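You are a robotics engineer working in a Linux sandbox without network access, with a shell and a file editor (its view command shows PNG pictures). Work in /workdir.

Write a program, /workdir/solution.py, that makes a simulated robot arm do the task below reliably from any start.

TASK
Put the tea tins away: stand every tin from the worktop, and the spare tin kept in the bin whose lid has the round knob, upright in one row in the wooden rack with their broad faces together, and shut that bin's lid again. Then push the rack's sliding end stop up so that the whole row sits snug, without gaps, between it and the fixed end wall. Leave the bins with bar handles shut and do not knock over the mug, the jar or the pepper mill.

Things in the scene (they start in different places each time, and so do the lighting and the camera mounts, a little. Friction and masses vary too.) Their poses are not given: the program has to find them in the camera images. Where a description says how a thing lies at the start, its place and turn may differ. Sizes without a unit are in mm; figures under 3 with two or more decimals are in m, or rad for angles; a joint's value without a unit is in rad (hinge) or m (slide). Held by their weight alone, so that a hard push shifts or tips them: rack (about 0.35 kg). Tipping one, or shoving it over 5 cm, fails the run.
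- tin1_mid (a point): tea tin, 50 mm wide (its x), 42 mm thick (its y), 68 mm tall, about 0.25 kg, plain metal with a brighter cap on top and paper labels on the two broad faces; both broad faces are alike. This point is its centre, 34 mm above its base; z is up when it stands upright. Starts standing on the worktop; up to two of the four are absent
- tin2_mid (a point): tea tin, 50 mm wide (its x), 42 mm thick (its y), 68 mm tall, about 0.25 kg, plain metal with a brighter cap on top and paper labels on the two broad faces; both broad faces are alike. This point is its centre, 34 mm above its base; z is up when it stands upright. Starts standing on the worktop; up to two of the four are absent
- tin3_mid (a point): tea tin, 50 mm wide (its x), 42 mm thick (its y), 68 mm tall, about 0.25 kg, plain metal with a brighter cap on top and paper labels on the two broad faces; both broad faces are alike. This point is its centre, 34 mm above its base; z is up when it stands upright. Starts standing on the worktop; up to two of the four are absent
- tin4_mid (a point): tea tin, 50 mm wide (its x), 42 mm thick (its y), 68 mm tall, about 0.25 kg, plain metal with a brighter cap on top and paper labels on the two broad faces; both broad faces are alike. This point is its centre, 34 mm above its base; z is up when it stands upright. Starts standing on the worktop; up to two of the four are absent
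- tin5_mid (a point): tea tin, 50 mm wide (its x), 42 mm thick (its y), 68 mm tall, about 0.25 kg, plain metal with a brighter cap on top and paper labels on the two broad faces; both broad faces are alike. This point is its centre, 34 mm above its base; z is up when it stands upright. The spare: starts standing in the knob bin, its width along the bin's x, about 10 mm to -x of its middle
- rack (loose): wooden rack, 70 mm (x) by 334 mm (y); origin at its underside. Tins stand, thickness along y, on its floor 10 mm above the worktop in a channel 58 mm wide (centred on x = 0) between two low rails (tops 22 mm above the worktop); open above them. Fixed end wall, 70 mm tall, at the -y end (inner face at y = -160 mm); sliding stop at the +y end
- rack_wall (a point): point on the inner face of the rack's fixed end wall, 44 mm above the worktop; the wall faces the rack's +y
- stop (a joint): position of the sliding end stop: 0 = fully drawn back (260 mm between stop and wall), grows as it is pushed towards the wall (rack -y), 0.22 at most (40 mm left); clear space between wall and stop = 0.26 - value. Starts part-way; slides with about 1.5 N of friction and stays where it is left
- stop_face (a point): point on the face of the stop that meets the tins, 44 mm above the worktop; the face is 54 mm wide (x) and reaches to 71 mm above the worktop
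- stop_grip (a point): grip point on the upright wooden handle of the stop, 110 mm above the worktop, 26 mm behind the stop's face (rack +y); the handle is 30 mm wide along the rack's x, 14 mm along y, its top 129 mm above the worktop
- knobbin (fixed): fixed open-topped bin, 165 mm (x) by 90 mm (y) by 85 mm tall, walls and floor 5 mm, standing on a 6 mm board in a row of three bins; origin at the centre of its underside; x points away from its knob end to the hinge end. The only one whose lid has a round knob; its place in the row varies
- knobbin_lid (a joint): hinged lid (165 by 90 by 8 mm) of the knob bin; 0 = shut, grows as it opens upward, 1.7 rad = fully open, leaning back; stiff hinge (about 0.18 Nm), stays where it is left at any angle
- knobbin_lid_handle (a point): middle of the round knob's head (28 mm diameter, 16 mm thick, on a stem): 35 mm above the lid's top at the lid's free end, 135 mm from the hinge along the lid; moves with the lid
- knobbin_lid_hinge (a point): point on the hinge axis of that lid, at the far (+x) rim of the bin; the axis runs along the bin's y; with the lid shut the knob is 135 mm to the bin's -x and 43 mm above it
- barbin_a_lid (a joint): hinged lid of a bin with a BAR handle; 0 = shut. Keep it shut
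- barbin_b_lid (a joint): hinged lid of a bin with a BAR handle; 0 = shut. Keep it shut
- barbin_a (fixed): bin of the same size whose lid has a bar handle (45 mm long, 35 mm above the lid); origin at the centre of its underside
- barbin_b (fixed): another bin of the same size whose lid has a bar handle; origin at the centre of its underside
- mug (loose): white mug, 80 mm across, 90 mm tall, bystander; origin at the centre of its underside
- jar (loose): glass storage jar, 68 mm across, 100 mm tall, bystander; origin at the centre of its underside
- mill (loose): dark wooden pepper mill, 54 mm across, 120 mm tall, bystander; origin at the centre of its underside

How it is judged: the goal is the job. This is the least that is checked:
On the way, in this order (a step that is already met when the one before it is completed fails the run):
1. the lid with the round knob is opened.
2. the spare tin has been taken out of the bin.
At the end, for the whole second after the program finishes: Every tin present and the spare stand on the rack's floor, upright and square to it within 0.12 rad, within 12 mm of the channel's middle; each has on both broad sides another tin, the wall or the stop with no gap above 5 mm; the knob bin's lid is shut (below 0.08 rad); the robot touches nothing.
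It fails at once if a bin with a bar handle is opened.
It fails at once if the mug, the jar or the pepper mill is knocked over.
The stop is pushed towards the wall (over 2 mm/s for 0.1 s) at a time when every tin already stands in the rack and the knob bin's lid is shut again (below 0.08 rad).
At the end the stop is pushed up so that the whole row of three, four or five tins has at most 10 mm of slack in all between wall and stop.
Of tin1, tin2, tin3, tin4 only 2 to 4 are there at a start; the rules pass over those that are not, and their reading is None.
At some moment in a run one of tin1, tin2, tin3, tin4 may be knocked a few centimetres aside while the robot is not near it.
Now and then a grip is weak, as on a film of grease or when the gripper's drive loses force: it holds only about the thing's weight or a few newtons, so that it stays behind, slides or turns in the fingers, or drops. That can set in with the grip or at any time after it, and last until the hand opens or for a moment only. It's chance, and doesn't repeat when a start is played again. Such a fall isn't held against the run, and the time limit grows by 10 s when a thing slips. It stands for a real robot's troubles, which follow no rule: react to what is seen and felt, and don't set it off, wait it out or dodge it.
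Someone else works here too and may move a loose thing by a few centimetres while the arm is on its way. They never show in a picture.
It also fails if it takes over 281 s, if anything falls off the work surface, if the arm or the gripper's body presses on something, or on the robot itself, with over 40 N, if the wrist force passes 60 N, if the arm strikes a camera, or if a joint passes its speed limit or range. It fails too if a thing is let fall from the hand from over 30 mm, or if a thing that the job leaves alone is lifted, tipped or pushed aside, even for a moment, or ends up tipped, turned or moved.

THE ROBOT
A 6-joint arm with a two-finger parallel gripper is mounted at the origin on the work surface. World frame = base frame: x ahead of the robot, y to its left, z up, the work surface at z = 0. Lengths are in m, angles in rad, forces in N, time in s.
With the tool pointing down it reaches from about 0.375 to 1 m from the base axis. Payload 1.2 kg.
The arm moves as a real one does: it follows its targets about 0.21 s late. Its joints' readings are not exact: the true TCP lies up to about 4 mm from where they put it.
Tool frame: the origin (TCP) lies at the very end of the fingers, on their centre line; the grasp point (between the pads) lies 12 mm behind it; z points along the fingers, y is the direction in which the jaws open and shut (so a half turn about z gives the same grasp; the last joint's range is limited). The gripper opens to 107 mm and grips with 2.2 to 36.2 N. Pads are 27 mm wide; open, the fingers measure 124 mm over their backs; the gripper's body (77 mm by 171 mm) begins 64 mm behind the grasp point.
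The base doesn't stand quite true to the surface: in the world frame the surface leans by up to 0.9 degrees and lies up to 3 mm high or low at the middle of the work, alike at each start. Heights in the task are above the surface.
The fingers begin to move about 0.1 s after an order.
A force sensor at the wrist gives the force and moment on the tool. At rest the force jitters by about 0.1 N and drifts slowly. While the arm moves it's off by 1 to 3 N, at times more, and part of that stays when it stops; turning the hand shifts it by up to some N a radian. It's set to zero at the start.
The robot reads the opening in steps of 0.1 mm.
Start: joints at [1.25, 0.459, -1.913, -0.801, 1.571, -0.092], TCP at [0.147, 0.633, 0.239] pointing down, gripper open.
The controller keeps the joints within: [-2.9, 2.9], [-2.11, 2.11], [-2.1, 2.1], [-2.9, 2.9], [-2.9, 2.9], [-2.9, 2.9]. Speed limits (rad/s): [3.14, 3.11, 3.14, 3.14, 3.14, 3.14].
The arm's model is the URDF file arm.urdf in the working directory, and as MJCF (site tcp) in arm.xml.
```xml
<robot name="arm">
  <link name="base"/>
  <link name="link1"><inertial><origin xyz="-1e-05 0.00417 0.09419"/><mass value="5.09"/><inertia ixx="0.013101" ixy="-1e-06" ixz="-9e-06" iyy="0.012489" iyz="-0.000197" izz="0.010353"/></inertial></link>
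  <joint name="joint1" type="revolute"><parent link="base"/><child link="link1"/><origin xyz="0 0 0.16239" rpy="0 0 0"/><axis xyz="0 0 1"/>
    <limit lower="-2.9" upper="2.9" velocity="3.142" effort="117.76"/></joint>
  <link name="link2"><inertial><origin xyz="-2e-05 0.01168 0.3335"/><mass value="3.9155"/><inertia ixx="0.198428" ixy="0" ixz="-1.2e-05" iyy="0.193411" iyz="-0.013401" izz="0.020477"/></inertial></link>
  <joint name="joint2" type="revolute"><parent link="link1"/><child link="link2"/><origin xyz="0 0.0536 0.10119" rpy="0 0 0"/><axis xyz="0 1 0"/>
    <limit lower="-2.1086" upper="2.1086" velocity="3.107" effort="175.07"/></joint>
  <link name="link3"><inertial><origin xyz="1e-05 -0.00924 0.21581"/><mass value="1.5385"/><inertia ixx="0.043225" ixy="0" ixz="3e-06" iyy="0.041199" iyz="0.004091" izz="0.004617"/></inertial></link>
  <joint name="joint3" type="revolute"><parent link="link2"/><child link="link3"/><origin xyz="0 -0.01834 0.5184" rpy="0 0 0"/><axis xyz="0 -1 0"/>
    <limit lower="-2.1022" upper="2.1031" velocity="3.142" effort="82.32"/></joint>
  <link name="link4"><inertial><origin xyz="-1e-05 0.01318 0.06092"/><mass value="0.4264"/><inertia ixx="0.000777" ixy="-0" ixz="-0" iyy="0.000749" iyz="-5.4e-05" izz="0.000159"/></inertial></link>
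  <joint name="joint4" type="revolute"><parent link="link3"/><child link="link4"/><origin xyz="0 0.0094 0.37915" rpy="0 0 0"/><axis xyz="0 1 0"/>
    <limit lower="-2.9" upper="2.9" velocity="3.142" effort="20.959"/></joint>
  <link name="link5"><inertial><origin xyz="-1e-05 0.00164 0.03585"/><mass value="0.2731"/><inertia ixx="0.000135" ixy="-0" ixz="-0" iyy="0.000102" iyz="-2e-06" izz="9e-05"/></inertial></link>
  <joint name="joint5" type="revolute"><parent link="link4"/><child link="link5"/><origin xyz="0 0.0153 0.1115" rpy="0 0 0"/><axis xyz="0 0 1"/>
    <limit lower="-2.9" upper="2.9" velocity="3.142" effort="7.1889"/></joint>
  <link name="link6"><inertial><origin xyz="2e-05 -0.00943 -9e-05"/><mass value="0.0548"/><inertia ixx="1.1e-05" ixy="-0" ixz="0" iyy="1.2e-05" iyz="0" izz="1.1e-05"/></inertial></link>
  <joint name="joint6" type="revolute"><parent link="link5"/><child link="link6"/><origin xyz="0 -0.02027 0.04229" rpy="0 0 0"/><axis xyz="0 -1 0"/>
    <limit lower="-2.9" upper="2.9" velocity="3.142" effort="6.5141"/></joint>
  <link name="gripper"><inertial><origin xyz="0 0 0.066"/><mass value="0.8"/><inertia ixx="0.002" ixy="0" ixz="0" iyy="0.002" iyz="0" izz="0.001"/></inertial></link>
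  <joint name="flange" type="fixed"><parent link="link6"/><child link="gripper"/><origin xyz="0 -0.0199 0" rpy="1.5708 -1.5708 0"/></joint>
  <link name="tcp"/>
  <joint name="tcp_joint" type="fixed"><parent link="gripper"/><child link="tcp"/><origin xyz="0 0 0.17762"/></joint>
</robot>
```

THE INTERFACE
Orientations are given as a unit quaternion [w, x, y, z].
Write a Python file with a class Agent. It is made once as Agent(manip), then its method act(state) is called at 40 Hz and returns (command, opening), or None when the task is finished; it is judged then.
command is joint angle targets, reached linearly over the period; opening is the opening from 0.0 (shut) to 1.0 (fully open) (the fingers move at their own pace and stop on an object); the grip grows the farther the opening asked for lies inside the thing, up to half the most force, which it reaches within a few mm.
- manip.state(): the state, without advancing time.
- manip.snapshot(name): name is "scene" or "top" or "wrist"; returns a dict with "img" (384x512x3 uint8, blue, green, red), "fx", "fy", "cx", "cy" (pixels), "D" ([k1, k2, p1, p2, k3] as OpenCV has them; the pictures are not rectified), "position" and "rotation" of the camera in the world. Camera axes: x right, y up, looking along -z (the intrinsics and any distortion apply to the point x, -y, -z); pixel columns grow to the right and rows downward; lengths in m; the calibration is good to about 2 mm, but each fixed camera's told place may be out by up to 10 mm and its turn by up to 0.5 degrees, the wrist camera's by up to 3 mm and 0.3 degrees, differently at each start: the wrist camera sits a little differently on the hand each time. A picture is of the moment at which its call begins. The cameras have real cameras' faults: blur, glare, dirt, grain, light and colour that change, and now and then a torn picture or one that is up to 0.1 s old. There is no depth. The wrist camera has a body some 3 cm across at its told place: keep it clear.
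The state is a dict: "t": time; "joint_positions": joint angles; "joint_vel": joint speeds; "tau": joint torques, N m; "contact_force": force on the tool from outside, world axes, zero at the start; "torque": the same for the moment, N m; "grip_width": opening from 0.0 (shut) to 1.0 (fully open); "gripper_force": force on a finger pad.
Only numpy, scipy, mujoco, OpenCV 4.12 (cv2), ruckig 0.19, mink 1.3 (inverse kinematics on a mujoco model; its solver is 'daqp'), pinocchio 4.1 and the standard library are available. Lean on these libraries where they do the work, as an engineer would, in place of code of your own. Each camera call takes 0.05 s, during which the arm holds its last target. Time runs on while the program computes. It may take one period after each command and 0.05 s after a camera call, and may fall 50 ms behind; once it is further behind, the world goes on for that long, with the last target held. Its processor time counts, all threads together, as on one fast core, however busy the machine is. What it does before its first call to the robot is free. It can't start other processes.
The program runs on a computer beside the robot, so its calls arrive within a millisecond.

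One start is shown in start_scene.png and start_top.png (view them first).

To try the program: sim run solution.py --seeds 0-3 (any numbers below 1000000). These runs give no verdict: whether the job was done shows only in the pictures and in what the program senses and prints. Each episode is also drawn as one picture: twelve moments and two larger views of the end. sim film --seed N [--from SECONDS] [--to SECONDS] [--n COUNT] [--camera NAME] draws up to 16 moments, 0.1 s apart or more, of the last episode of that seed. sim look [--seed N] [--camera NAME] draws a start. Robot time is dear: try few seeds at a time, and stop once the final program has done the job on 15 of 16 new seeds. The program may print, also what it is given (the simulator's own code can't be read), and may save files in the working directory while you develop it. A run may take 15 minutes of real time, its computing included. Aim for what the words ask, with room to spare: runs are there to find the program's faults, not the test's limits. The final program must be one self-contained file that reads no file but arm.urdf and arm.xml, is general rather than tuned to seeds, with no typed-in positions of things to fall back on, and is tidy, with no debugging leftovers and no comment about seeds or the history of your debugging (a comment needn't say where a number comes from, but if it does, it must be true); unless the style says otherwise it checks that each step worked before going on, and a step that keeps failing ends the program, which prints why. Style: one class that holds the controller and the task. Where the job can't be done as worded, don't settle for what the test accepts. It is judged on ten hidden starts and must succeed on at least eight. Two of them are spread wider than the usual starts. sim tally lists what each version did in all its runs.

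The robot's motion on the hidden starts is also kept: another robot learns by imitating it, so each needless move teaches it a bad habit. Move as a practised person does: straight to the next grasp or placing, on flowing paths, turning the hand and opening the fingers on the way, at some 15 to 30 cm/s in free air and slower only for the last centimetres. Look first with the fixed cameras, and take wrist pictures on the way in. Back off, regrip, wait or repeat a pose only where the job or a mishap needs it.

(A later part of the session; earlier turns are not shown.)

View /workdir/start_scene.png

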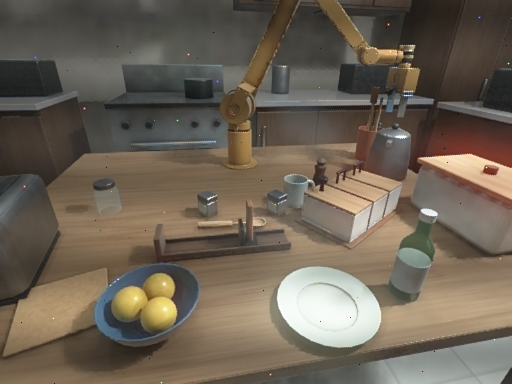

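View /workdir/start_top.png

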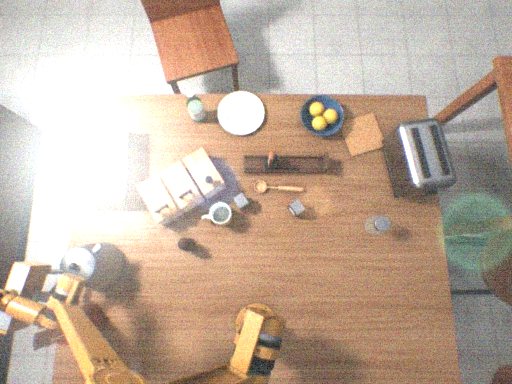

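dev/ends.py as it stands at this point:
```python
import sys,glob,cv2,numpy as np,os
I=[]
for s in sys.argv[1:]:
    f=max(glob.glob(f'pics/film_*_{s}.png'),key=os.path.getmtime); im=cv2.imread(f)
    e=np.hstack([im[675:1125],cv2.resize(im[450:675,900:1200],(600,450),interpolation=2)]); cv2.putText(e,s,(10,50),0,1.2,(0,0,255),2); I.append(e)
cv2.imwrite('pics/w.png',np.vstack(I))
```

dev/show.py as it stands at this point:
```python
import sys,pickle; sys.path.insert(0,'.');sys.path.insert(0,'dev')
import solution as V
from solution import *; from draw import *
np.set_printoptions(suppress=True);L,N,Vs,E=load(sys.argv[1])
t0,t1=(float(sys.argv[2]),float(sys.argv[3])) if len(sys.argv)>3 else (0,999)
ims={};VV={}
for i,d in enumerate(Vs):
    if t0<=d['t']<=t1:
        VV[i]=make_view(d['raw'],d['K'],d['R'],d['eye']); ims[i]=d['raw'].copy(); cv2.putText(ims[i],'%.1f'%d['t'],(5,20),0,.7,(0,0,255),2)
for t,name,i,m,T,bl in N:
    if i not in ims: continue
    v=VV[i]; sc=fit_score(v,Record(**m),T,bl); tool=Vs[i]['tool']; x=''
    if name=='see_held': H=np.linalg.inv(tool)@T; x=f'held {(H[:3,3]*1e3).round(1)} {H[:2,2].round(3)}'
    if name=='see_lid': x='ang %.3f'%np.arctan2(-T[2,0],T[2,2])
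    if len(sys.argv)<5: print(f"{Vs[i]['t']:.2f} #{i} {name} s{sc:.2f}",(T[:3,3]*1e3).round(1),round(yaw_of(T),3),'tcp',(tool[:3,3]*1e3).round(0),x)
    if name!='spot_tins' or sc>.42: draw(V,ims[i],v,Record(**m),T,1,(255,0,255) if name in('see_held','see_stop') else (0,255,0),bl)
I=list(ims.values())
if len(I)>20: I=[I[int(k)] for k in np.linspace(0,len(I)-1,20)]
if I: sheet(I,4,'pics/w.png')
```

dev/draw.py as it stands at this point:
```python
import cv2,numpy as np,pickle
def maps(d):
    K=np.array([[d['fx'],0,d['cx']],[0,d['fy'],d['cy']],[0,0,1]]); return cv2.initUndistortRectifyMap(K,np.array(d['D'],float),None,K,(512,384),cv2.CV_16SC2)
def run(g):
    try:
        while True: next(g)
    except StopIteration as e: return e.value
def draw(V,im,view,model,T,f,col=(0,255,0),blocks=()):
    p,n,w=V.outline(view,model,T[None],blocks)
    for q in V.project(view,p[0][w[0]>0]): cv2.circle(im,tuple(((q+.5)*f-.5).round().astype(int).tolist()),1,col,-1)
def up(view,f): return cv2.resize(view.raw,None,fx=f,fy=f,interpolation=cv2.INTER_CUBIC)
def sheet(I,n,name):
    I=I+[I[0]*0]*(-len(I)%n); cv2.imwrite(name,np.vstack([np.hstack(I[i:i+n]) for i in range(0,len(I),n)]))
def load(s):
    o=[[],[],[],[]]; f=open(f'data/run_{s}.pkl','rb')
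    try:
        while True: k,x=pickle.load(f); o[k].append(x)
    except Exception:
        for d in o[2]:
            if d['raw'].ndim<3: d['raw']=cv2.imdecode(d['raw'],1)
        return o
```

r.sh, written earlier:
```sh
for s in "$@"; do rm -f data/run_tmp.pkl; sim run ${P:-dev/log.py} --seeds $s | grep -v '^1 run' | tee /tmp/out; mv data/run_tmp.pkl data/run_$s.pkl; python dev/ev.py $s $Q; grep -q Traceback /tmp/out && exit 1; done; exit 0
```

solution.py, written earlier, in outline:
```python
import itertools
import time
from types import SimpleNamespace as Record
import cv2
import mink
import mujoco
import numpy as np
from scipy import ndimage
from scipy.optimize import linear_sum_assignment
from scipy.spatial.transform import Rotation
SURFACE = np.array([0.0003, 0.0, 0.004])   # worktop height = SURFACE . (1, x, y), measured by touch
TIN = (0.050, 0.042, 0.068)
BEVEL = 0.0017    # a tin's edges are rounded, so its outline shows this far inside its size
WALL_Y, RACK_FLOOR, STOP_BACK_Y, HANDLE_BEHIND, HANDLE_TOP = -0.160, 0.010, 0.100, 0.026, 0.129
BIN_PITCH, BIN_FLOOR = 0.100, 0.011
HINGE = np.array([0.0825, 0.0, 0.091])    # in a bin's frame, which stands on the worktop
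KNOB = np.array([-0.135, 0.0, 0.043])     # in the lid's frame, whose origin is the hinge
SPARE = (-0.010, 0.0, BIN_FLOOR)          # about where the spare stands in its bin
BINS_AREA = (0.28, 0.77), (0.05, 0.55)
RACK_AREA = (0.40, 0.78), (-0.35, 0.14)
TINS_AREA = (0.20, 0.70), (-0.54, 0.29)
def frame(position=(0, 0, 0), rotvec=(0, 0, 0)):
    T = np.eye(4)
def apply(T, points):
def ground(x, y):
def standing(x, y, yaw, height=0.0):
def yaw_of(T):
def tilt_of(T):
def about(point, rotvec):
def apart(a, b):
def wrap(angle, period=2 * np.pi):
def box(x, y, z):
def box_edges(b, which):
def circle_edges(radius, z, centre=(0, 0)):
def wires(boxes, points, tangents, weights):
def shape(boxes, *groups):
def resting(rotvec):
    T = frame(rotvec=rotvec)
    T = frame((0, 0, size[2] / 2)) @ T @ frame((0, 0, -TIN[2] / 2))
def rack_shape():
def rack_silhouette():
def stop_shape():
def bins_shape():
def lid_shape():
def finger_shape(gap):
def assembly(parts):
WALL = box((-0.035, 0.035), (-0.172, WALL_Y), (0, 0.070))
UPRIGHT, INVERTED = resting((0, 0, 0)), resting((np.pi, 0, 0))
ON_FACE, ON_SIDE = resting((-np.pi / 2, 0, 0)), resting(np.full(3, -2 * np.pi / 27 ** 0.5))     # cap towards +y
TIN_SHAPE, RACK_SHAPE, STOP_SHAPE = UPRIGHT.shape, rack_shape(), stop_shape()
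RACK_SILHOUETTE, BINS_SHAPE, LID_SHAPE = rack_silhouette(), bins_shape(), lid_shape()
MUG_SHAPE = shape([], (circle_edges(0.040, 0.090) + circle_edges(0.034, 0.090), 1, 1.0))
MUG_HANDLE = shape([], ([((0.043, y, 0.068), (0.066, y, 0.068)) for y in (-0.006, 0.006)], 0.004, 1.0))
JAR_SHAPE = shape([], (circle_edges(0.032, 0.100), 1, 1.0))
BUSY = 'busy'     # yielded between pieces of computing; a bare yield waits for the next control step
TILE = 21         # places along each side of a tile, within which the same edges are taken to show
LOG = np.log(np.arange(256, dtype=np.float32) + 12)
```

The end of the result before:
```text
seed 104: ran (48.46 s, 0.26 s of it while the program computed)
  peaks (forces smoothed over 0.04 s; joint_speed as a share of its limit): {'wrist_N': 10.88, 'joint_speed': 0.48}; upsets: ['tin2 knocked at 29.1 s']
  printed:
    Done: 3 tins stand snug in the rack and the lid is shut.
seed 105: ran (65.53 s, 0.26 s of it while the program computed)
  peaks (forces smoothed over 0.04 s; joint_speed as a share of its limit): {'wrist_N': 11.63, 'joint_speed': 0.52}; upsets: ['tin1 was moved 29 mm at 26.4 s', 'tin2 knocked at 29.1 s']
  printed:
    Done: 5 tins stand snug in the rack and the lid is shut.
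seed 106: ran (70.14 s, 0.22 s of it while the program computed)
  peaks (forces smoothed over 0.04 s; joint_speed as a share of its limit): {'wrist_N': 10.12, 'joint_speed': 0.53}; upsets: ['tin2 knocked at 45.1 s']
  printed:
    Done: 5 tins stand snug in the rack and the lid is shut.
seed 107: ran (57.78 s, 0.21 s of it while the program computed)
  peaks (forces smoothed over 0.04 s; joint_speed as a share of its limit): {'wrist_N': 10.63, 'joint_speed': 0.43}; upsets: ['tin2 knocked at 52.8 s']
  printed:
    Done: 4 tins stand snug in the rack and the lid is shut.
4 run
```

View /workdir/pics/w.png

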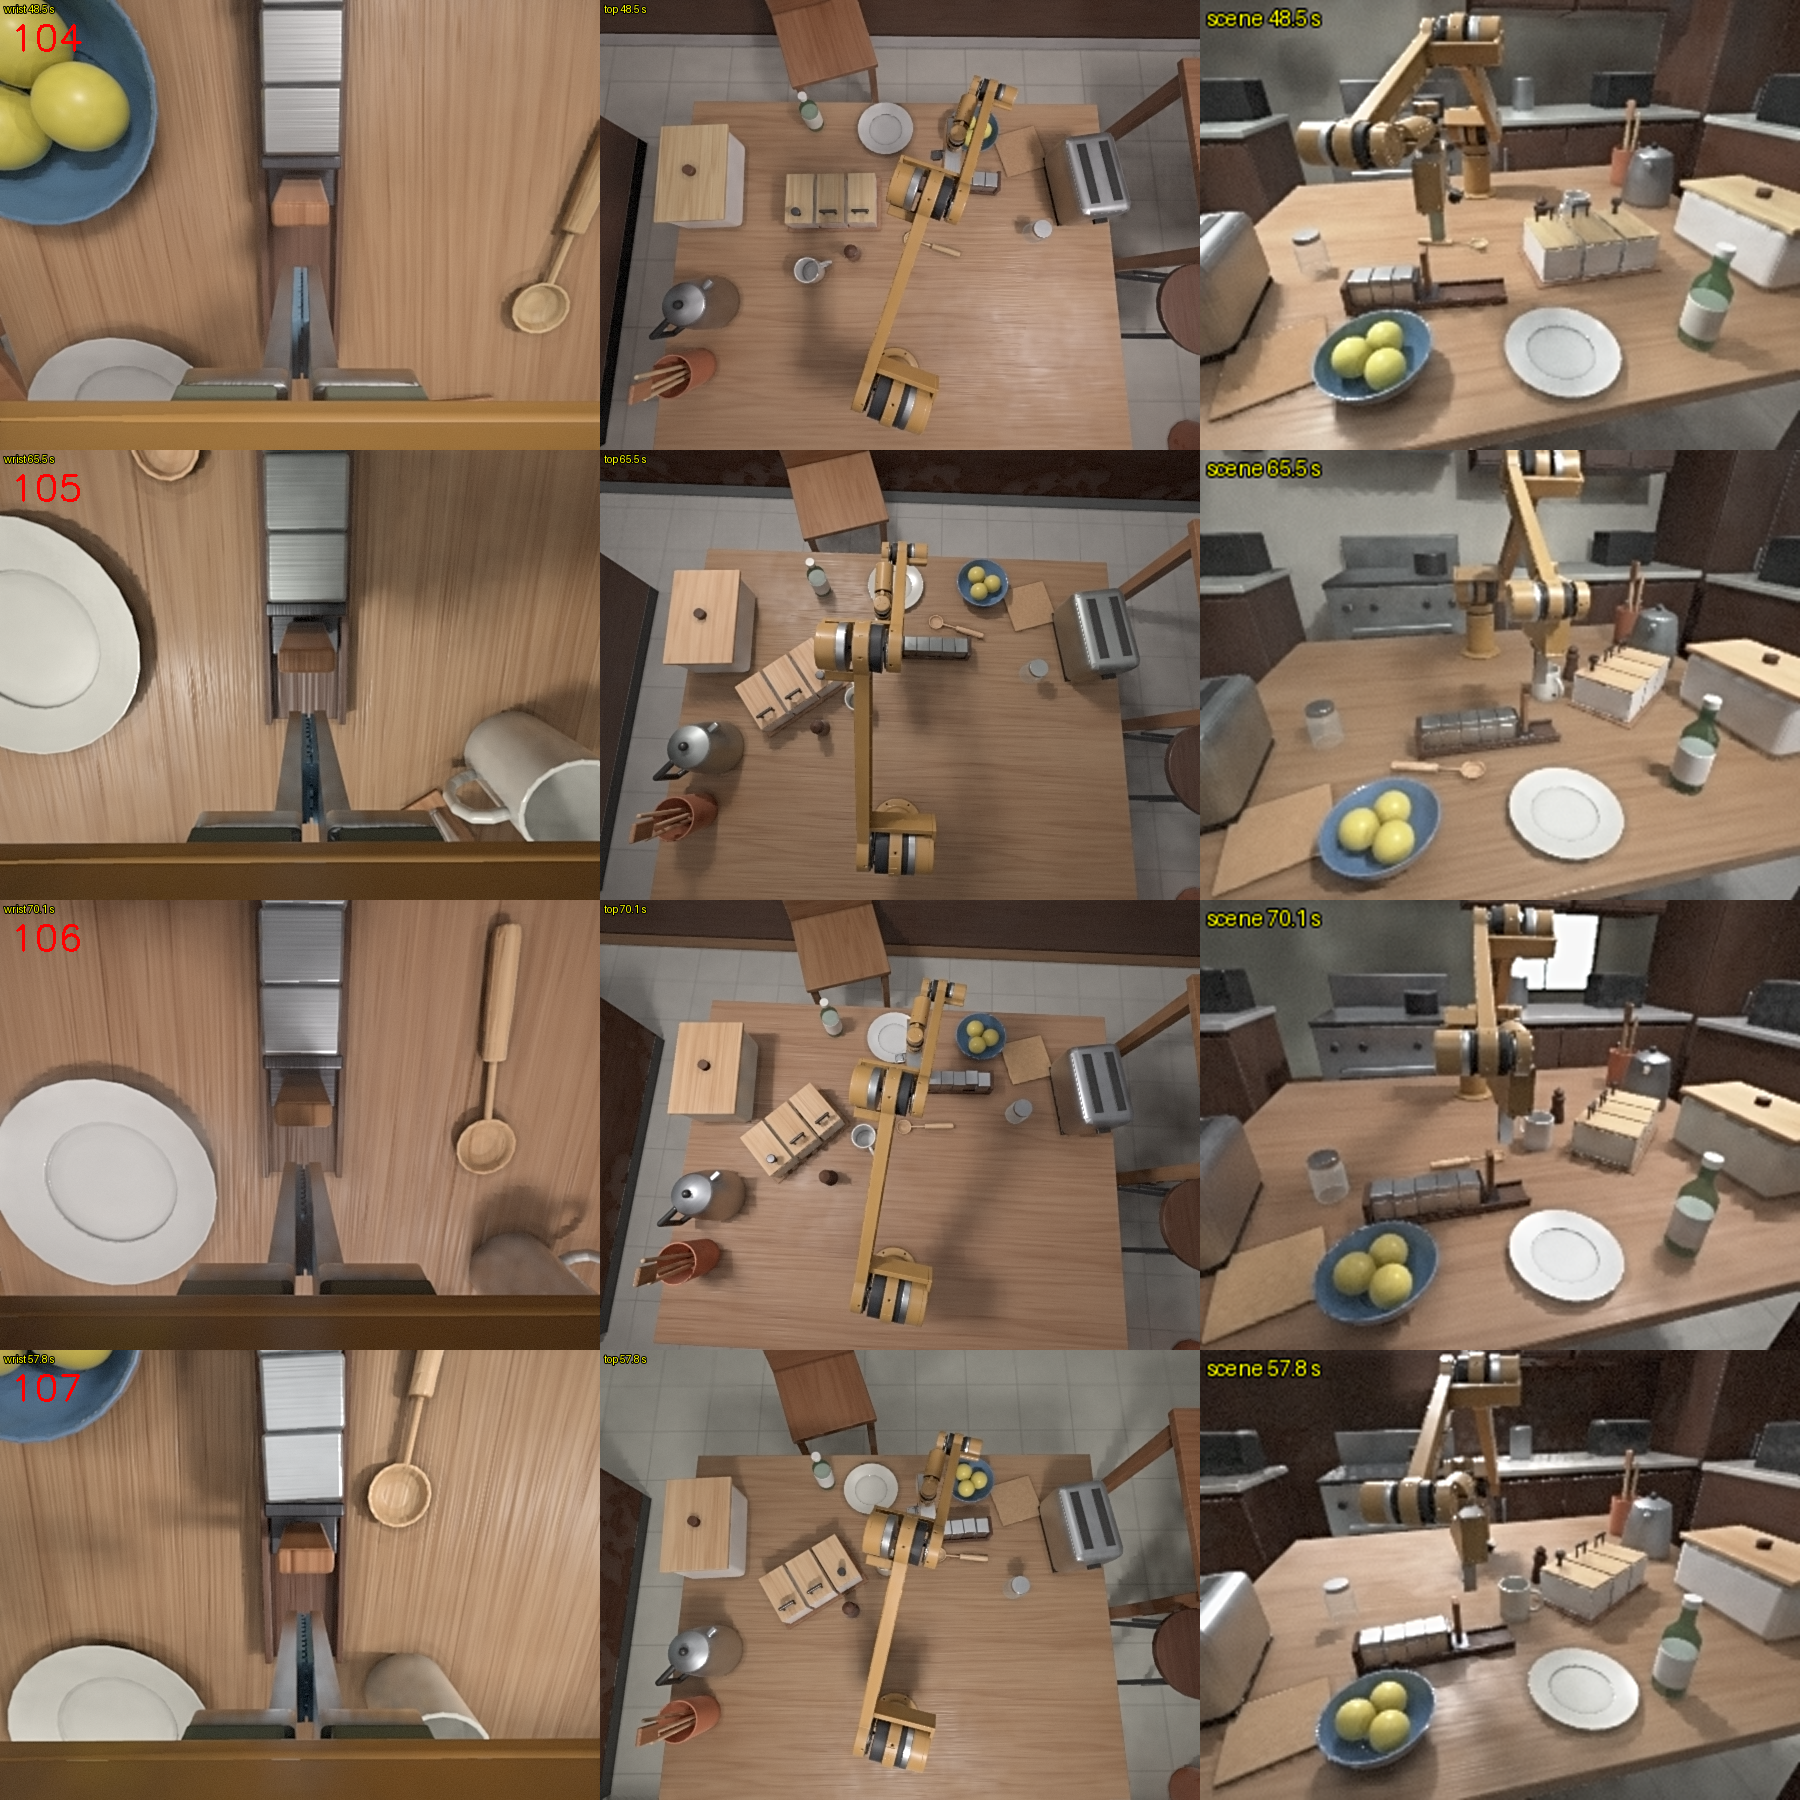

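```bash
cd /workdir; sim film --seed 106 --from 44 --to 68 --n 16 --camera wrist; python - <<'E'
import cv2,glob,os
f=max(glob.glob('pics/film_*_106.png'),key=os.path.getmtime); im=cv2.imread(f)
a=im[675+140:675+230,600+300:600+420]; b=im[450+120:450+175,900+60:900+175]
import numpy as np
cv2.imwrite('pics/w.png',np.vstack([cv2.resize(a,(1080,810),interpolation=4),cv2.resize(b,(1080,516),interpolation=4)]))
E
ls -t pics | head -3
```

View /workdir/pics/w.png

```text
picture: /workdir/pics/part_3_106.png
w.png
part_3_106.png
film_94_107.png
```

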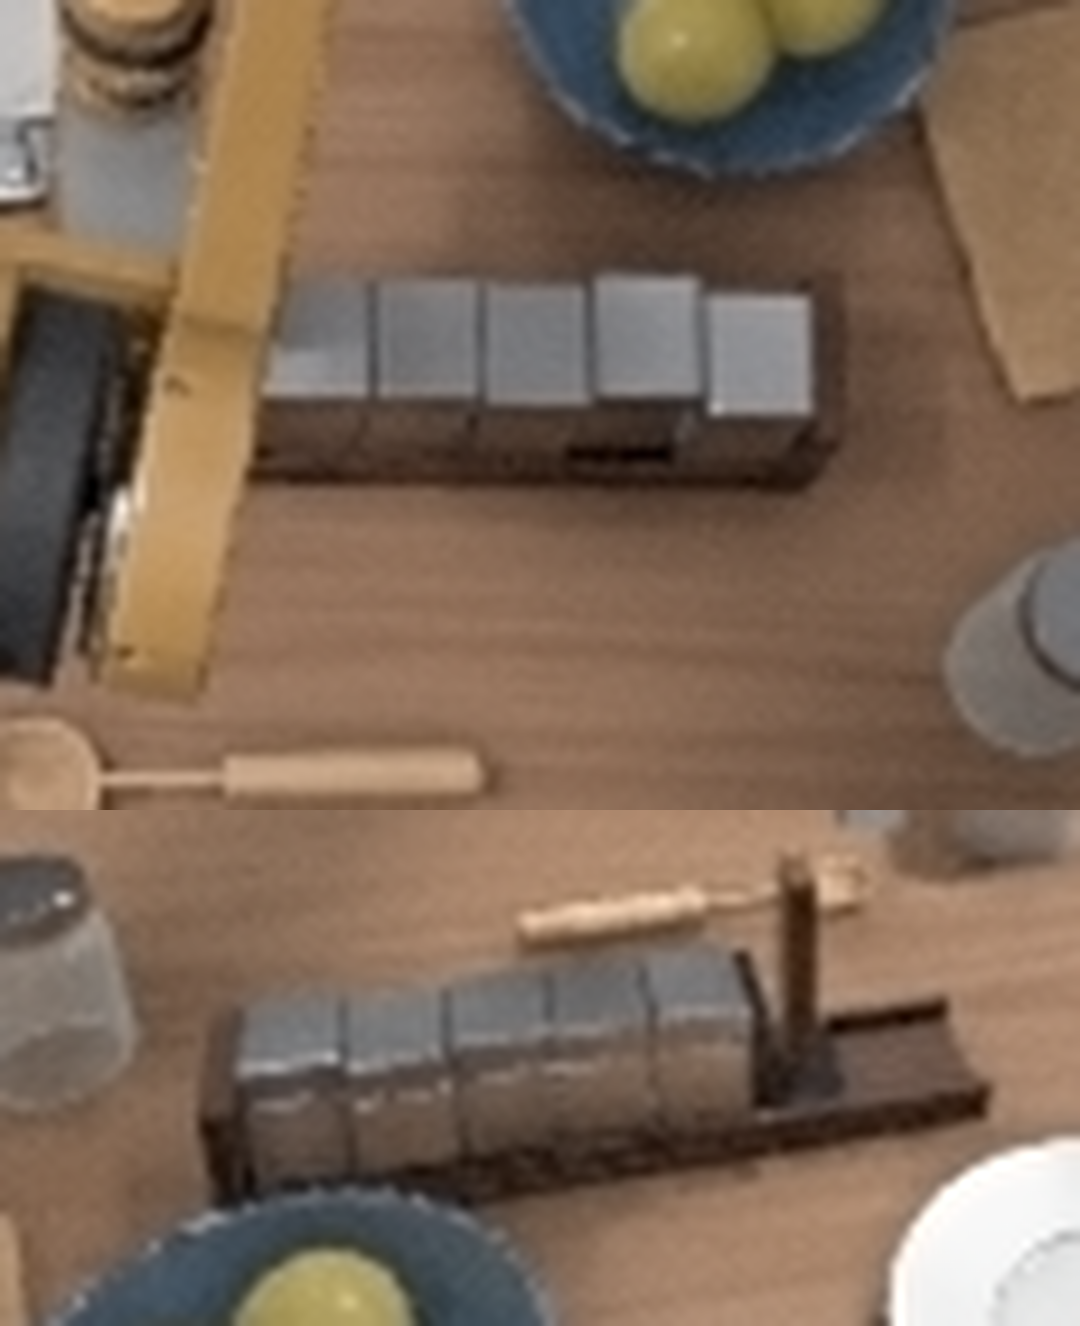

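```bash
cd /workdir; sim run solution.py --seeds 108-111 | grep -v drawn; python dev/ends.py 108 109 110 111
```

View /workdir/pics/w.png

```text
seed 108: ran (65.04 s, 0.22 s of it while the program computed)
  peaks (forces smoothed over 0.04 s; joint_speed as a share of its limit): {'wrist_N': 12.29, 'joint_speed': 0.43}; upsets: ['tin1 was moved 27 mm at 41.3 s', 'tin2 knocked at 53.9 s']
  printed:
    Done: 5 tins stand snug in the rack and the lid is shut.
seed 109: ran (47.78 s, 0.31 s of it while the program computed)
  peaks (forces smoothed over 0.04 s; joint_speed as a share of its limit): {'wrist_N': 11.04, 'joint_speed': 0.45}
  printed:
    Done: 3 tins stand snug in the rack and the lid is shut.
seed 110: ran (65.92 s, 0.22 s of it while the program computed)
  peaks (forces smoothed over 0.04 s; joint_speed as a share of its limit): {'wrist_N': 12.47, 'joint_speed': 0.49}; upsets: ['tin3 knocked at 52.9 s']
  printed:
    Done: 5 tins stand snug in the rack and the lid is shut.
seed 111: stopped at 45.60 s: the force at the wrist passed 60 N (45.6 s, 0.24 s of it while the program computed)
  peaks (forces smoothed over 0.04 s; joint_speed as a share of its limit): {'wrist_N': 60.68, 'joint_speed': 0.42}; upsets: ['tin1 knocked at 12.8 s']
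4 run
```

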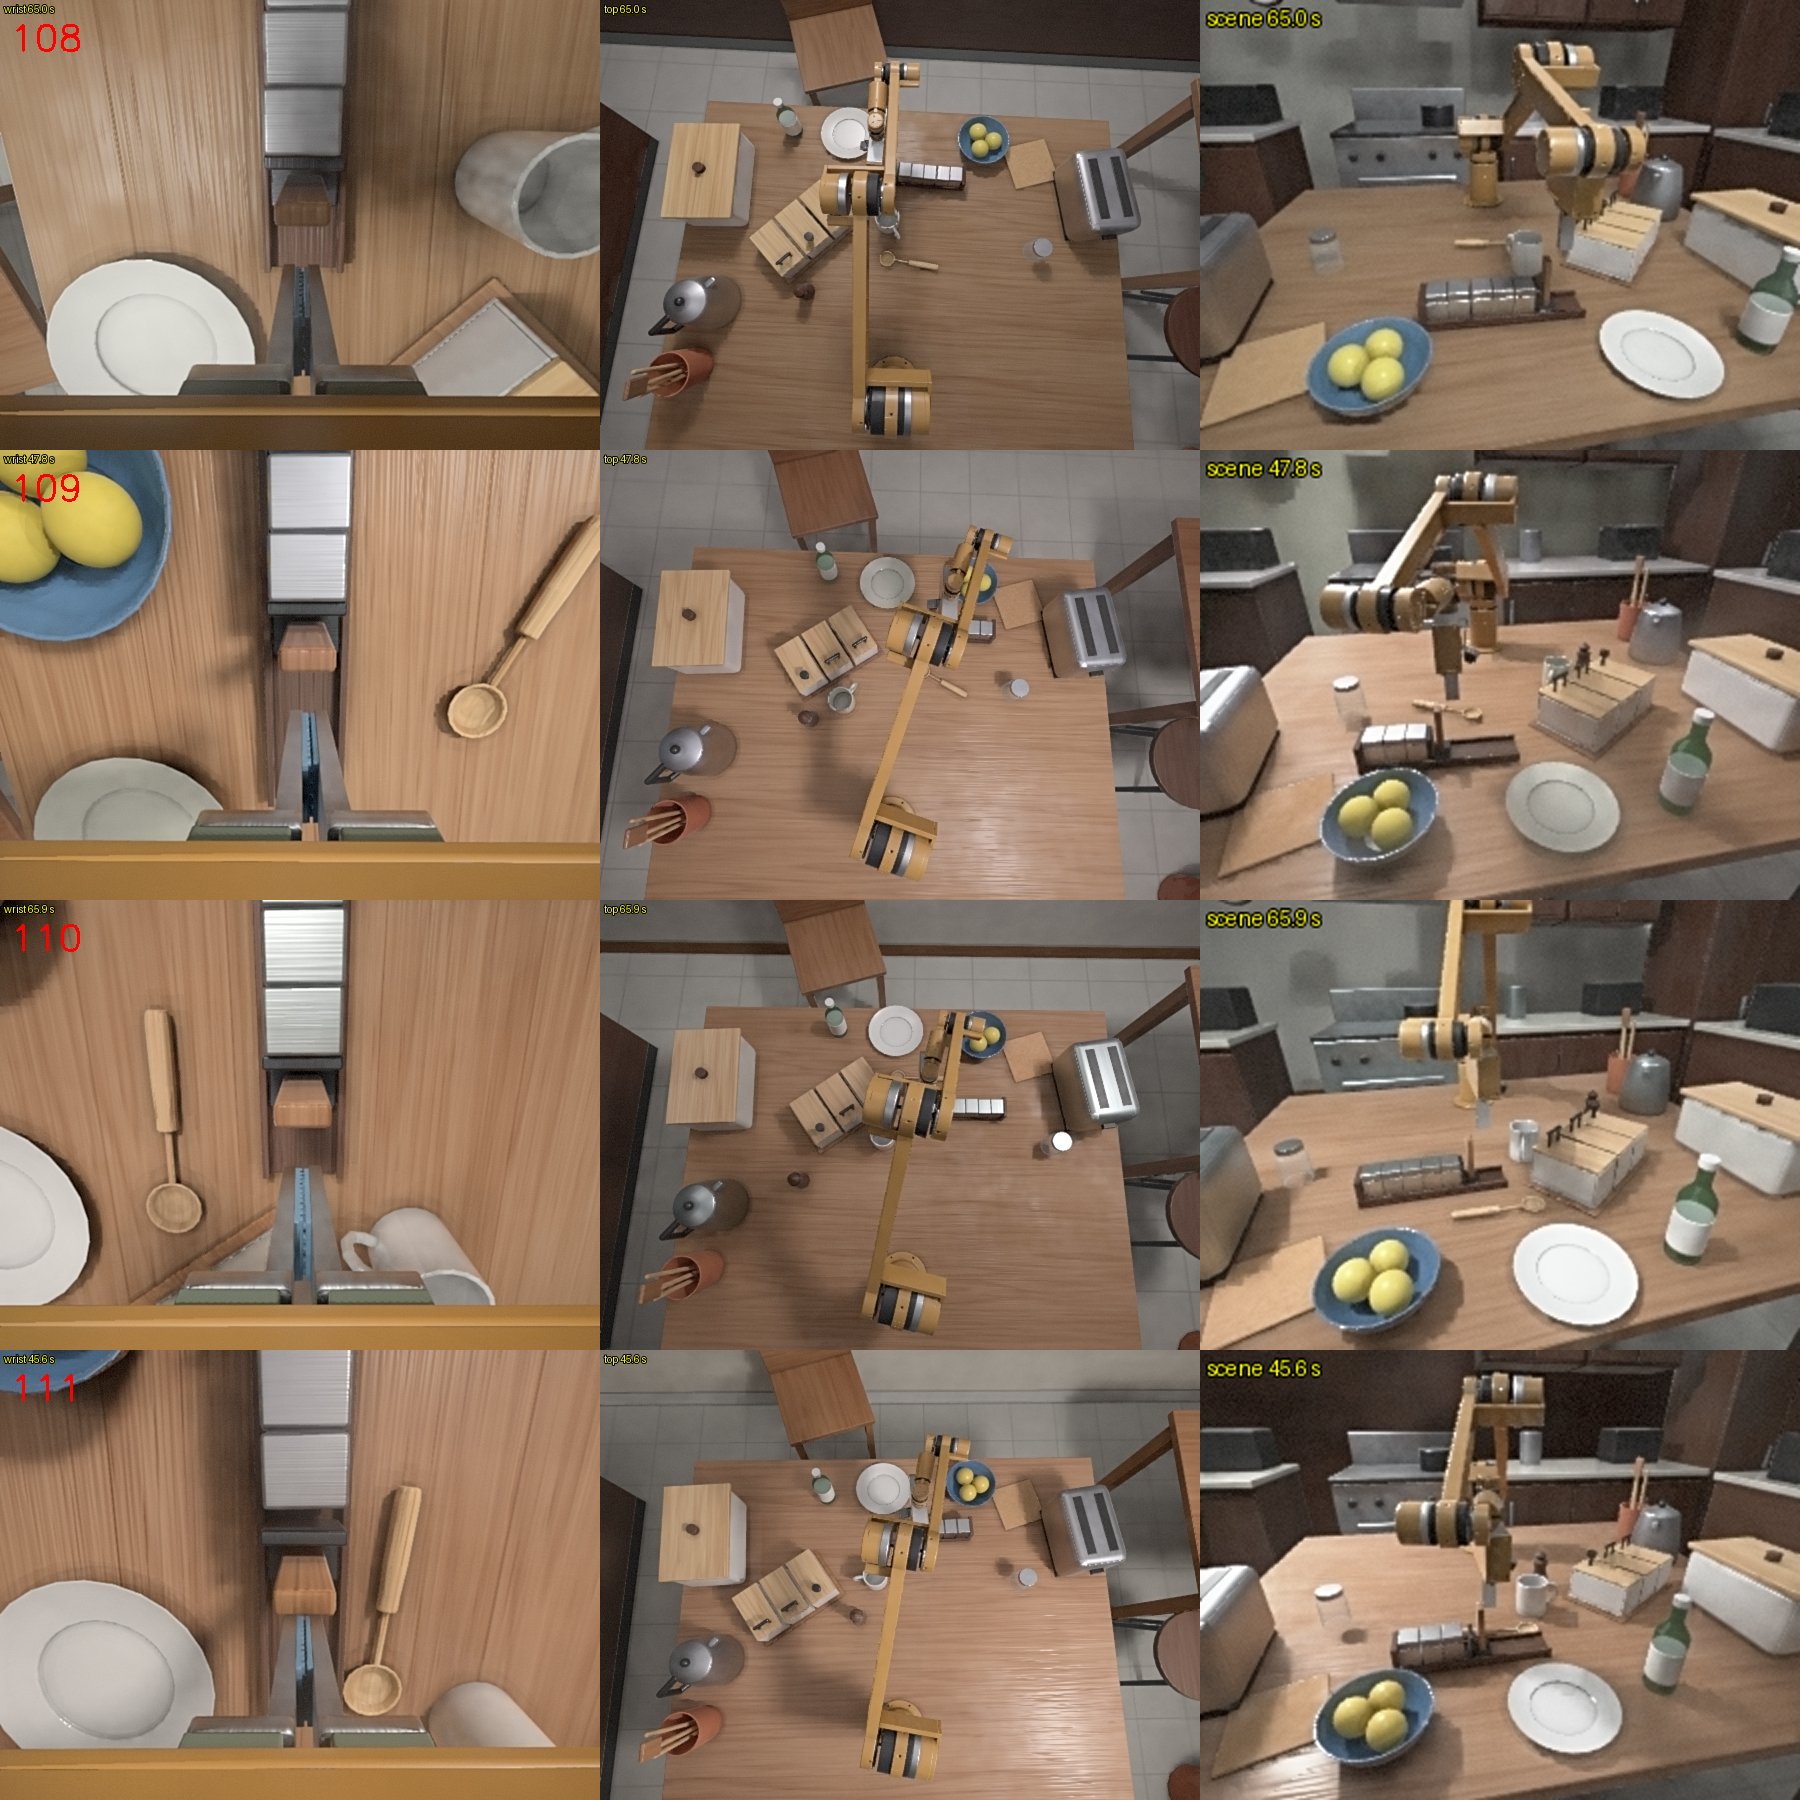

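```bash
cd /workdir; export OPENBLAS_NUM_THREADS=1; bash dev/r.sh 111 | cut -c1-130 | grep -E 'seed|place|make_room|push|slack|CHECK'; python dev/show.py 111 33 50 | grep -E 'stop|see_rack '; cat > dev/st.py <<'E'
import sys; sys.path.insert(0,'.');sys.path.insert(0,'dev')
import solution as V
from solution import *; from draw import *
I=[]
for sd in sys.argv[1:]:
  L,N,Vs,E=load(sd); J=[]
  for t,name,i,m,T,bl in N:
    d=Vs[i]
    if name!='see_rack' or d['held'] is not None: continue
    v=make_view(d['raw'],d['K'],d['R'],d['eye'],list(d['blocks'][:5])); c=halved(v); ys=np.arange(-.03,.0301,.001)+d['stop_y']
    b=[(T@U,TIN_SHAPE.boxes[0]) for U in d['row'][-1:]]
    sc=np.array([fit_score(c,STOP_SHAPE,T@frame((0,y,0)),b) for y in ys]); pk=[k for k in range(1,60) if sc[k]>sc[k-1] and sc[k]>=sc[k+1] and sc[k]>.3]
    print(sd,'%.1f'%t,'prior %.0f'%(d['stop_y']*1e3),[(round(ys[k]*1e3),round(sc[k],2)) for k in pk],'tcp',(apply(np.linalg.inv(T),d['tool'][:3,3])*1e3).round())
    im=up(v,2); draw(V,im,v,STOP_SHAPE,T@frame((0,ys[sc.argmax()],0)),2,(0,255,0),b); J.append(im[200:700,300:750])
  I+=(J+[J[0]*0]*4)[:4]
sheet(I,4,'pics/w.png')
E
python dev/st.py 26 31 38 43 45 41 37 8 18 11 | sed 's/np.float64//g'; python dev/st.py 111 39 4 | sed 's/np.float64//g'
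```

View /workdir/pics/w.png

```text
seed 111: ran (50.95 s, 0.25 s of it while the program computed)
    CHECK n 3 x [-0.9 -0.2  0.2] gaps [0.5 0.8 0.2 0.3] yaw [-0. -0.  0.] s [0.96 0.96 0.96] slack 1.8 lid 0.000
seed 111 drawn, picture: /workdir/pics/film_99_111.png
    18.60 place 5.40s None (([  -0. , -139.6]), 'stop', (-16.0))
    33.92 place 3.87s None (([ -0.2, -94.2]), 'stop', (-16.0))
    43.58 place 5.35s None (([  0.2, -50.9]), 'stop', (-16.0))
    48.33 slack 0.0010000000000000286
    48.33 push_stop 4.75s True 
41.30 #37 see_rack s0.35 [651.3 -92.2  -0.1] 0.029 tcp [ 605. -187.  197.] 
41.52 #38 see_rack s0.39 [647.8 -91.9  -0.1] 0.054 tcp [ 632. -160.  197.] 
41.65 #39 see_rack s0.45 [651.1 -91.8  -0.1] 0.029 tcp [ 644. -148.  189.] 
44.35 #41 see_stop s0.68 [ 651.3 -104.5   -0.1] 0.037 tcp [ 652. -144.  120.] 
44.35 #41 see_rack s0.41 [651.1 -91.8  -0.1] 0.037 tcp [ 652. -144.  120.] 
44.55 #42 see_rack s0.40 [650.6 -91.3  -0.1] 0.037 tcp [ 652. -141.  142.] 
44.70 #43 see_rack s0.39 [650.6 -91.3  -0.1] 0.037 tcp [ 651. -127.  149.] 
44.85 #44 see_stop s0.64 [ 650.5 -106.8   -0.1] 0.037 tcp [651. -98. 150.] 
44.85 #44 see_rack s0.44 [650.  -91.3  -0.1] 0.037 tcp [651. -98. 150.] 
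49.58 #46 see_stop s0.67 [ 651.7 -129.9   -0.2] 0.037 tcp [ 652. -141.  219.] 
26 36.3 prior 73 [(66, (0.34)), (68, (0.31)), (74, (0.55))] tcp [ 1. 80. 98.]
26 59.1 prior 76 [(74, (0.51))] tcp [  2.  34. 116.]
26 59.3 prior 74 [(74, (0.43)), (79, (0.31)), (83, (0.33))] tcp [  1.  38. 142.]
26 59.5 prior 75 [(49, (0.39)), (57, (0.43)), (59, (0.41))] tcp [  1.  55. 153.]
26 59.6 prior 75 [(68, (0.37)), (75, (0.64)), (81, (0.38))] tcp [  2.  83. 155.]
31 44.3 prior 32 [] tcp [-0. 39. 98.]
31 53.0 prior 32 [(25, (0.32)), (29, (0.38)), (35, (0.5))] tcp [ -1.  -7. 124.]
31 53.2 prior 35 [] tcp [ -2.  -3. 144.]
31 53.4 prior 35 [(9, (0.37))] tcp [ -1.  14. 150.]
31 53.5 prior 35 [(29, (0.32)), (35, (0.5))] tcp [  0.  44. 150.]
38 38.5 prior 30 [(23, (0.41)), (25, (0.36)), (31, (0.69))] tcp [-0. 37. 98.]
38 60.4 prior 31 [(13, (0.34)), (23, (0.32)), (29, (0.53)), (31, (0.52)), (37, (0.33))] tcp [ -2.  -9. 124.]
38 60.6 prior 31 [] tcp [ -1.  -5. 144.]
38 60.8 prior 31 [(5, (0.39)), (11, (0.46)), (14, (0.48)), (16, (0.48))] tcp [ -1.  12. 149.]
38 60.9 prior 31 [(13, (0.38)), (23, (0.48)), (30, (0.62)), (37, (0.33))] tcp [ -0.  40. 150.]
43 43.5 prior 2 [(-10, (0.39)), (-6, (0.42)), (-4, (0.42)), (2, (0.58)), (10, (0.37))] tcp [ -1. -51. 108.]
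43 43.7 prior 2 [(-8, (0.35)), (1, (0.6)), (10, (0.43))] tcp [ -1. -44. 135.]
43 43.9 prior 2 [(-26, (0.55))] tcp [ -0. -25. 146.]
43 44.0 prior 2 [(-11, (0.34)), (-4, (0.48)), (3, (0.54))] tcp [  1.   4. 150.]
45 42.7 prior 30 [(31, (0.37)), (33, (0.36))] tcp [-1. 37. 98.]
45 49.3 prior 32 [(8, (0.31)), (17, (0.33)), (32, (0.44))] tcp [ -2.  -8. 114.]
45 49.5 prior 33 [(9, (0.33)), (18, (0.41)), (33, (0.56)), (43, (0.41)), (52, (0.34))] tcp [ -2.  -6. 142.]
45 49.7 prior 33 [(7, (0.43)), (14, (0.46))] tcp [ -1.   9. 149.]
45 49.8 prior 33 [(15, (0.31)), (33, (0.44))] tcp [ -1.  37. 150.]
41 34.0 prior -13 [(-13, (0.37)), (-10, (0.32))] tcp [ 0. -6. 98.]
41 41.4 prior -11 [(-28, (0.34)), (-25, (0.32)), (-13, (0.61)), (-11, (0.61))] tcp [ -1. -52. 112.]
41 41.6 prior -12 [(-13, (0.72)), (-4, (0.46))] tcp [ -1. -50. 139.]
41 41.7 prior -12 [(-37, (0.38)), (-31, (0.38))] tcp [ -0. -35. 148.]
41 41.8 prior -12 [(-31, (0.38)), (-21, (0.36)), (-18, (0.39)), (-12, (0.58))] tcp [ -0.  -8. 150.]
37 41.5 prior 26 [(17, (0.34)), (21, (0.32)), (27, (0.36))] tcp [ -2. -51.  92.]
37 41.7 prior 26 [(30, (0.75))] tcp [ -1. -37. 126.]
37 41.8 prior 30 [(3, (0.31)), (27, (0.31))] tcp [ -1.  -7. 144.]
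37 42.0 prior 30 [(26, (0.52)), (30, (0.51))] tcp [ -1.  23. 150.]
8 35.8 prior 31 [(22, (0.36)), (24, (0.34)), (30, (0.58))] tcp [ 1. 36. 98.]
8 50.2 prior 31 [(16, (0.37)), (32, (0.58)), (39, (0.33))] tcp [  1.  -8. 112.]
8 50.4 prior 31 [(6, (0.34)), (10, (0.32)), (14, (0.32)), (31, (0.46)), (42, (0.4))] tcp [  1.  -5. 139.]
8 50.6 prior 31 [(6, (0.4)), (9, (0.44)), (14, (0.51))] tcp [  1.   9. 148.]
8 50.7 prior 31 [(17, (0.4)), (25, (0.42)), (31, (0.56))] tcp [  2.  37. 150.]
18 40.0 prior 30 [(21, (0.3)), (29, (0.45))] tcp [ 1. 35. 98.]
18 59.1 prior 30 [(7, (0.33)), (16, (0.33)), (21, (0.31)), (30, (0.6))] tcp [  1. -10. 112.]
18 59.3 prior 30 [(15, (0.41)), (29, (0.62)), (39, (0.37))] tcp [  0.  -8. 139.]
18 59.5 prior 31 [(7, (0.38)), (14, (0.42))] tcp [  1.   7. 148.]
18 59.6 prior 31 [(5, (0.31)), (7, (0.31)), (31, (0.51))] tcp [  1.  30. 150.]
11 49.6 prior 73 [(65, (0.34)), (73, (0.56))] tcp [ 0. 79. 98.]
11 60.7 prior 74 [(57, (0.33)), (74, (0.65)), (82, (0.42))] tcp [ -1.  34. 112.]
11 60.9 prior 75 [(57, (0.37)), (75, (0.56)), (84, (0.37))] tcp [ -1.  36. 139.]
11 61.0 prior 76 [(50, (0.41)), (57, (0.49))] tcp [ -0.  51. 148.]
11 61.2 prior 76 [(76, (0.58))] tcp [  0.  78. 150.]
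111 44.5 prior -16 [(-33, (0.37)), (-23, (0.46)), (-21, (0.53)), (-13, (0.55))] tcp [ -1. -51. 121.]
111 44.6 prior -13 [(-17, (0.3))] tcp [ -1. -49. 143.]
111 44.8 prior -13 [(-36, (0.42)), (-30, (0.56)), (-28, (0.45))] tcp [ -0. -35. 149.]
111 44.9 prior -13 [(-27, (0.54)), (-17, (0.57)), (-10, (0.38))] tcp [  0.  -6. 150.]
39 49.4 prior 74 [(66, (0.4)), (69, (0.37)), (74, (0.74))] tcp [ 0. 81. 98.]
39 67.3 prior 75 [(76, (0.59)), (82, (0.37))] tcp [  3.  35. 116.]
39 67.5 prior 76 [(60, (0.42)), (75, (0.52))] tcp [  3.  38. 141.]
39 67.6 prior 76 [(59, (0.55)), (67, (0.38))] tcp [  4.  55. 149.]
39 67.8 prior 76 [(48, (0.32)), (60, (0.37)), (69, (0.5)), (76, (0.65)), (84, (0.37))] tcp [  1.  84. 151.]
4 53.7 prior 29 [(29, (0.45)), (31, (0.43))] tcp [-1. 36. 98.]
4 76.4 prior 31 [(14, (0.36)), (28, (0.55)), (30, (0.56))] tcp [  0. -10. 116.]
4 76.6 prior 30 [(15, (0.38)), (29, (0.73)), (38, (0.56))] tcp [  1.  -7. 142.]
4 76.8 prior 30 [(4, (0.38)), (14, (0.44))] tcp [  1.  10. 149.]
4 76.9 prior 30 [(12, (0.33)), (20, (0.38)), (22, (0.38)), (25, (0.37)), (31, (0.59))] tcp [  1.  39. 150.]
```

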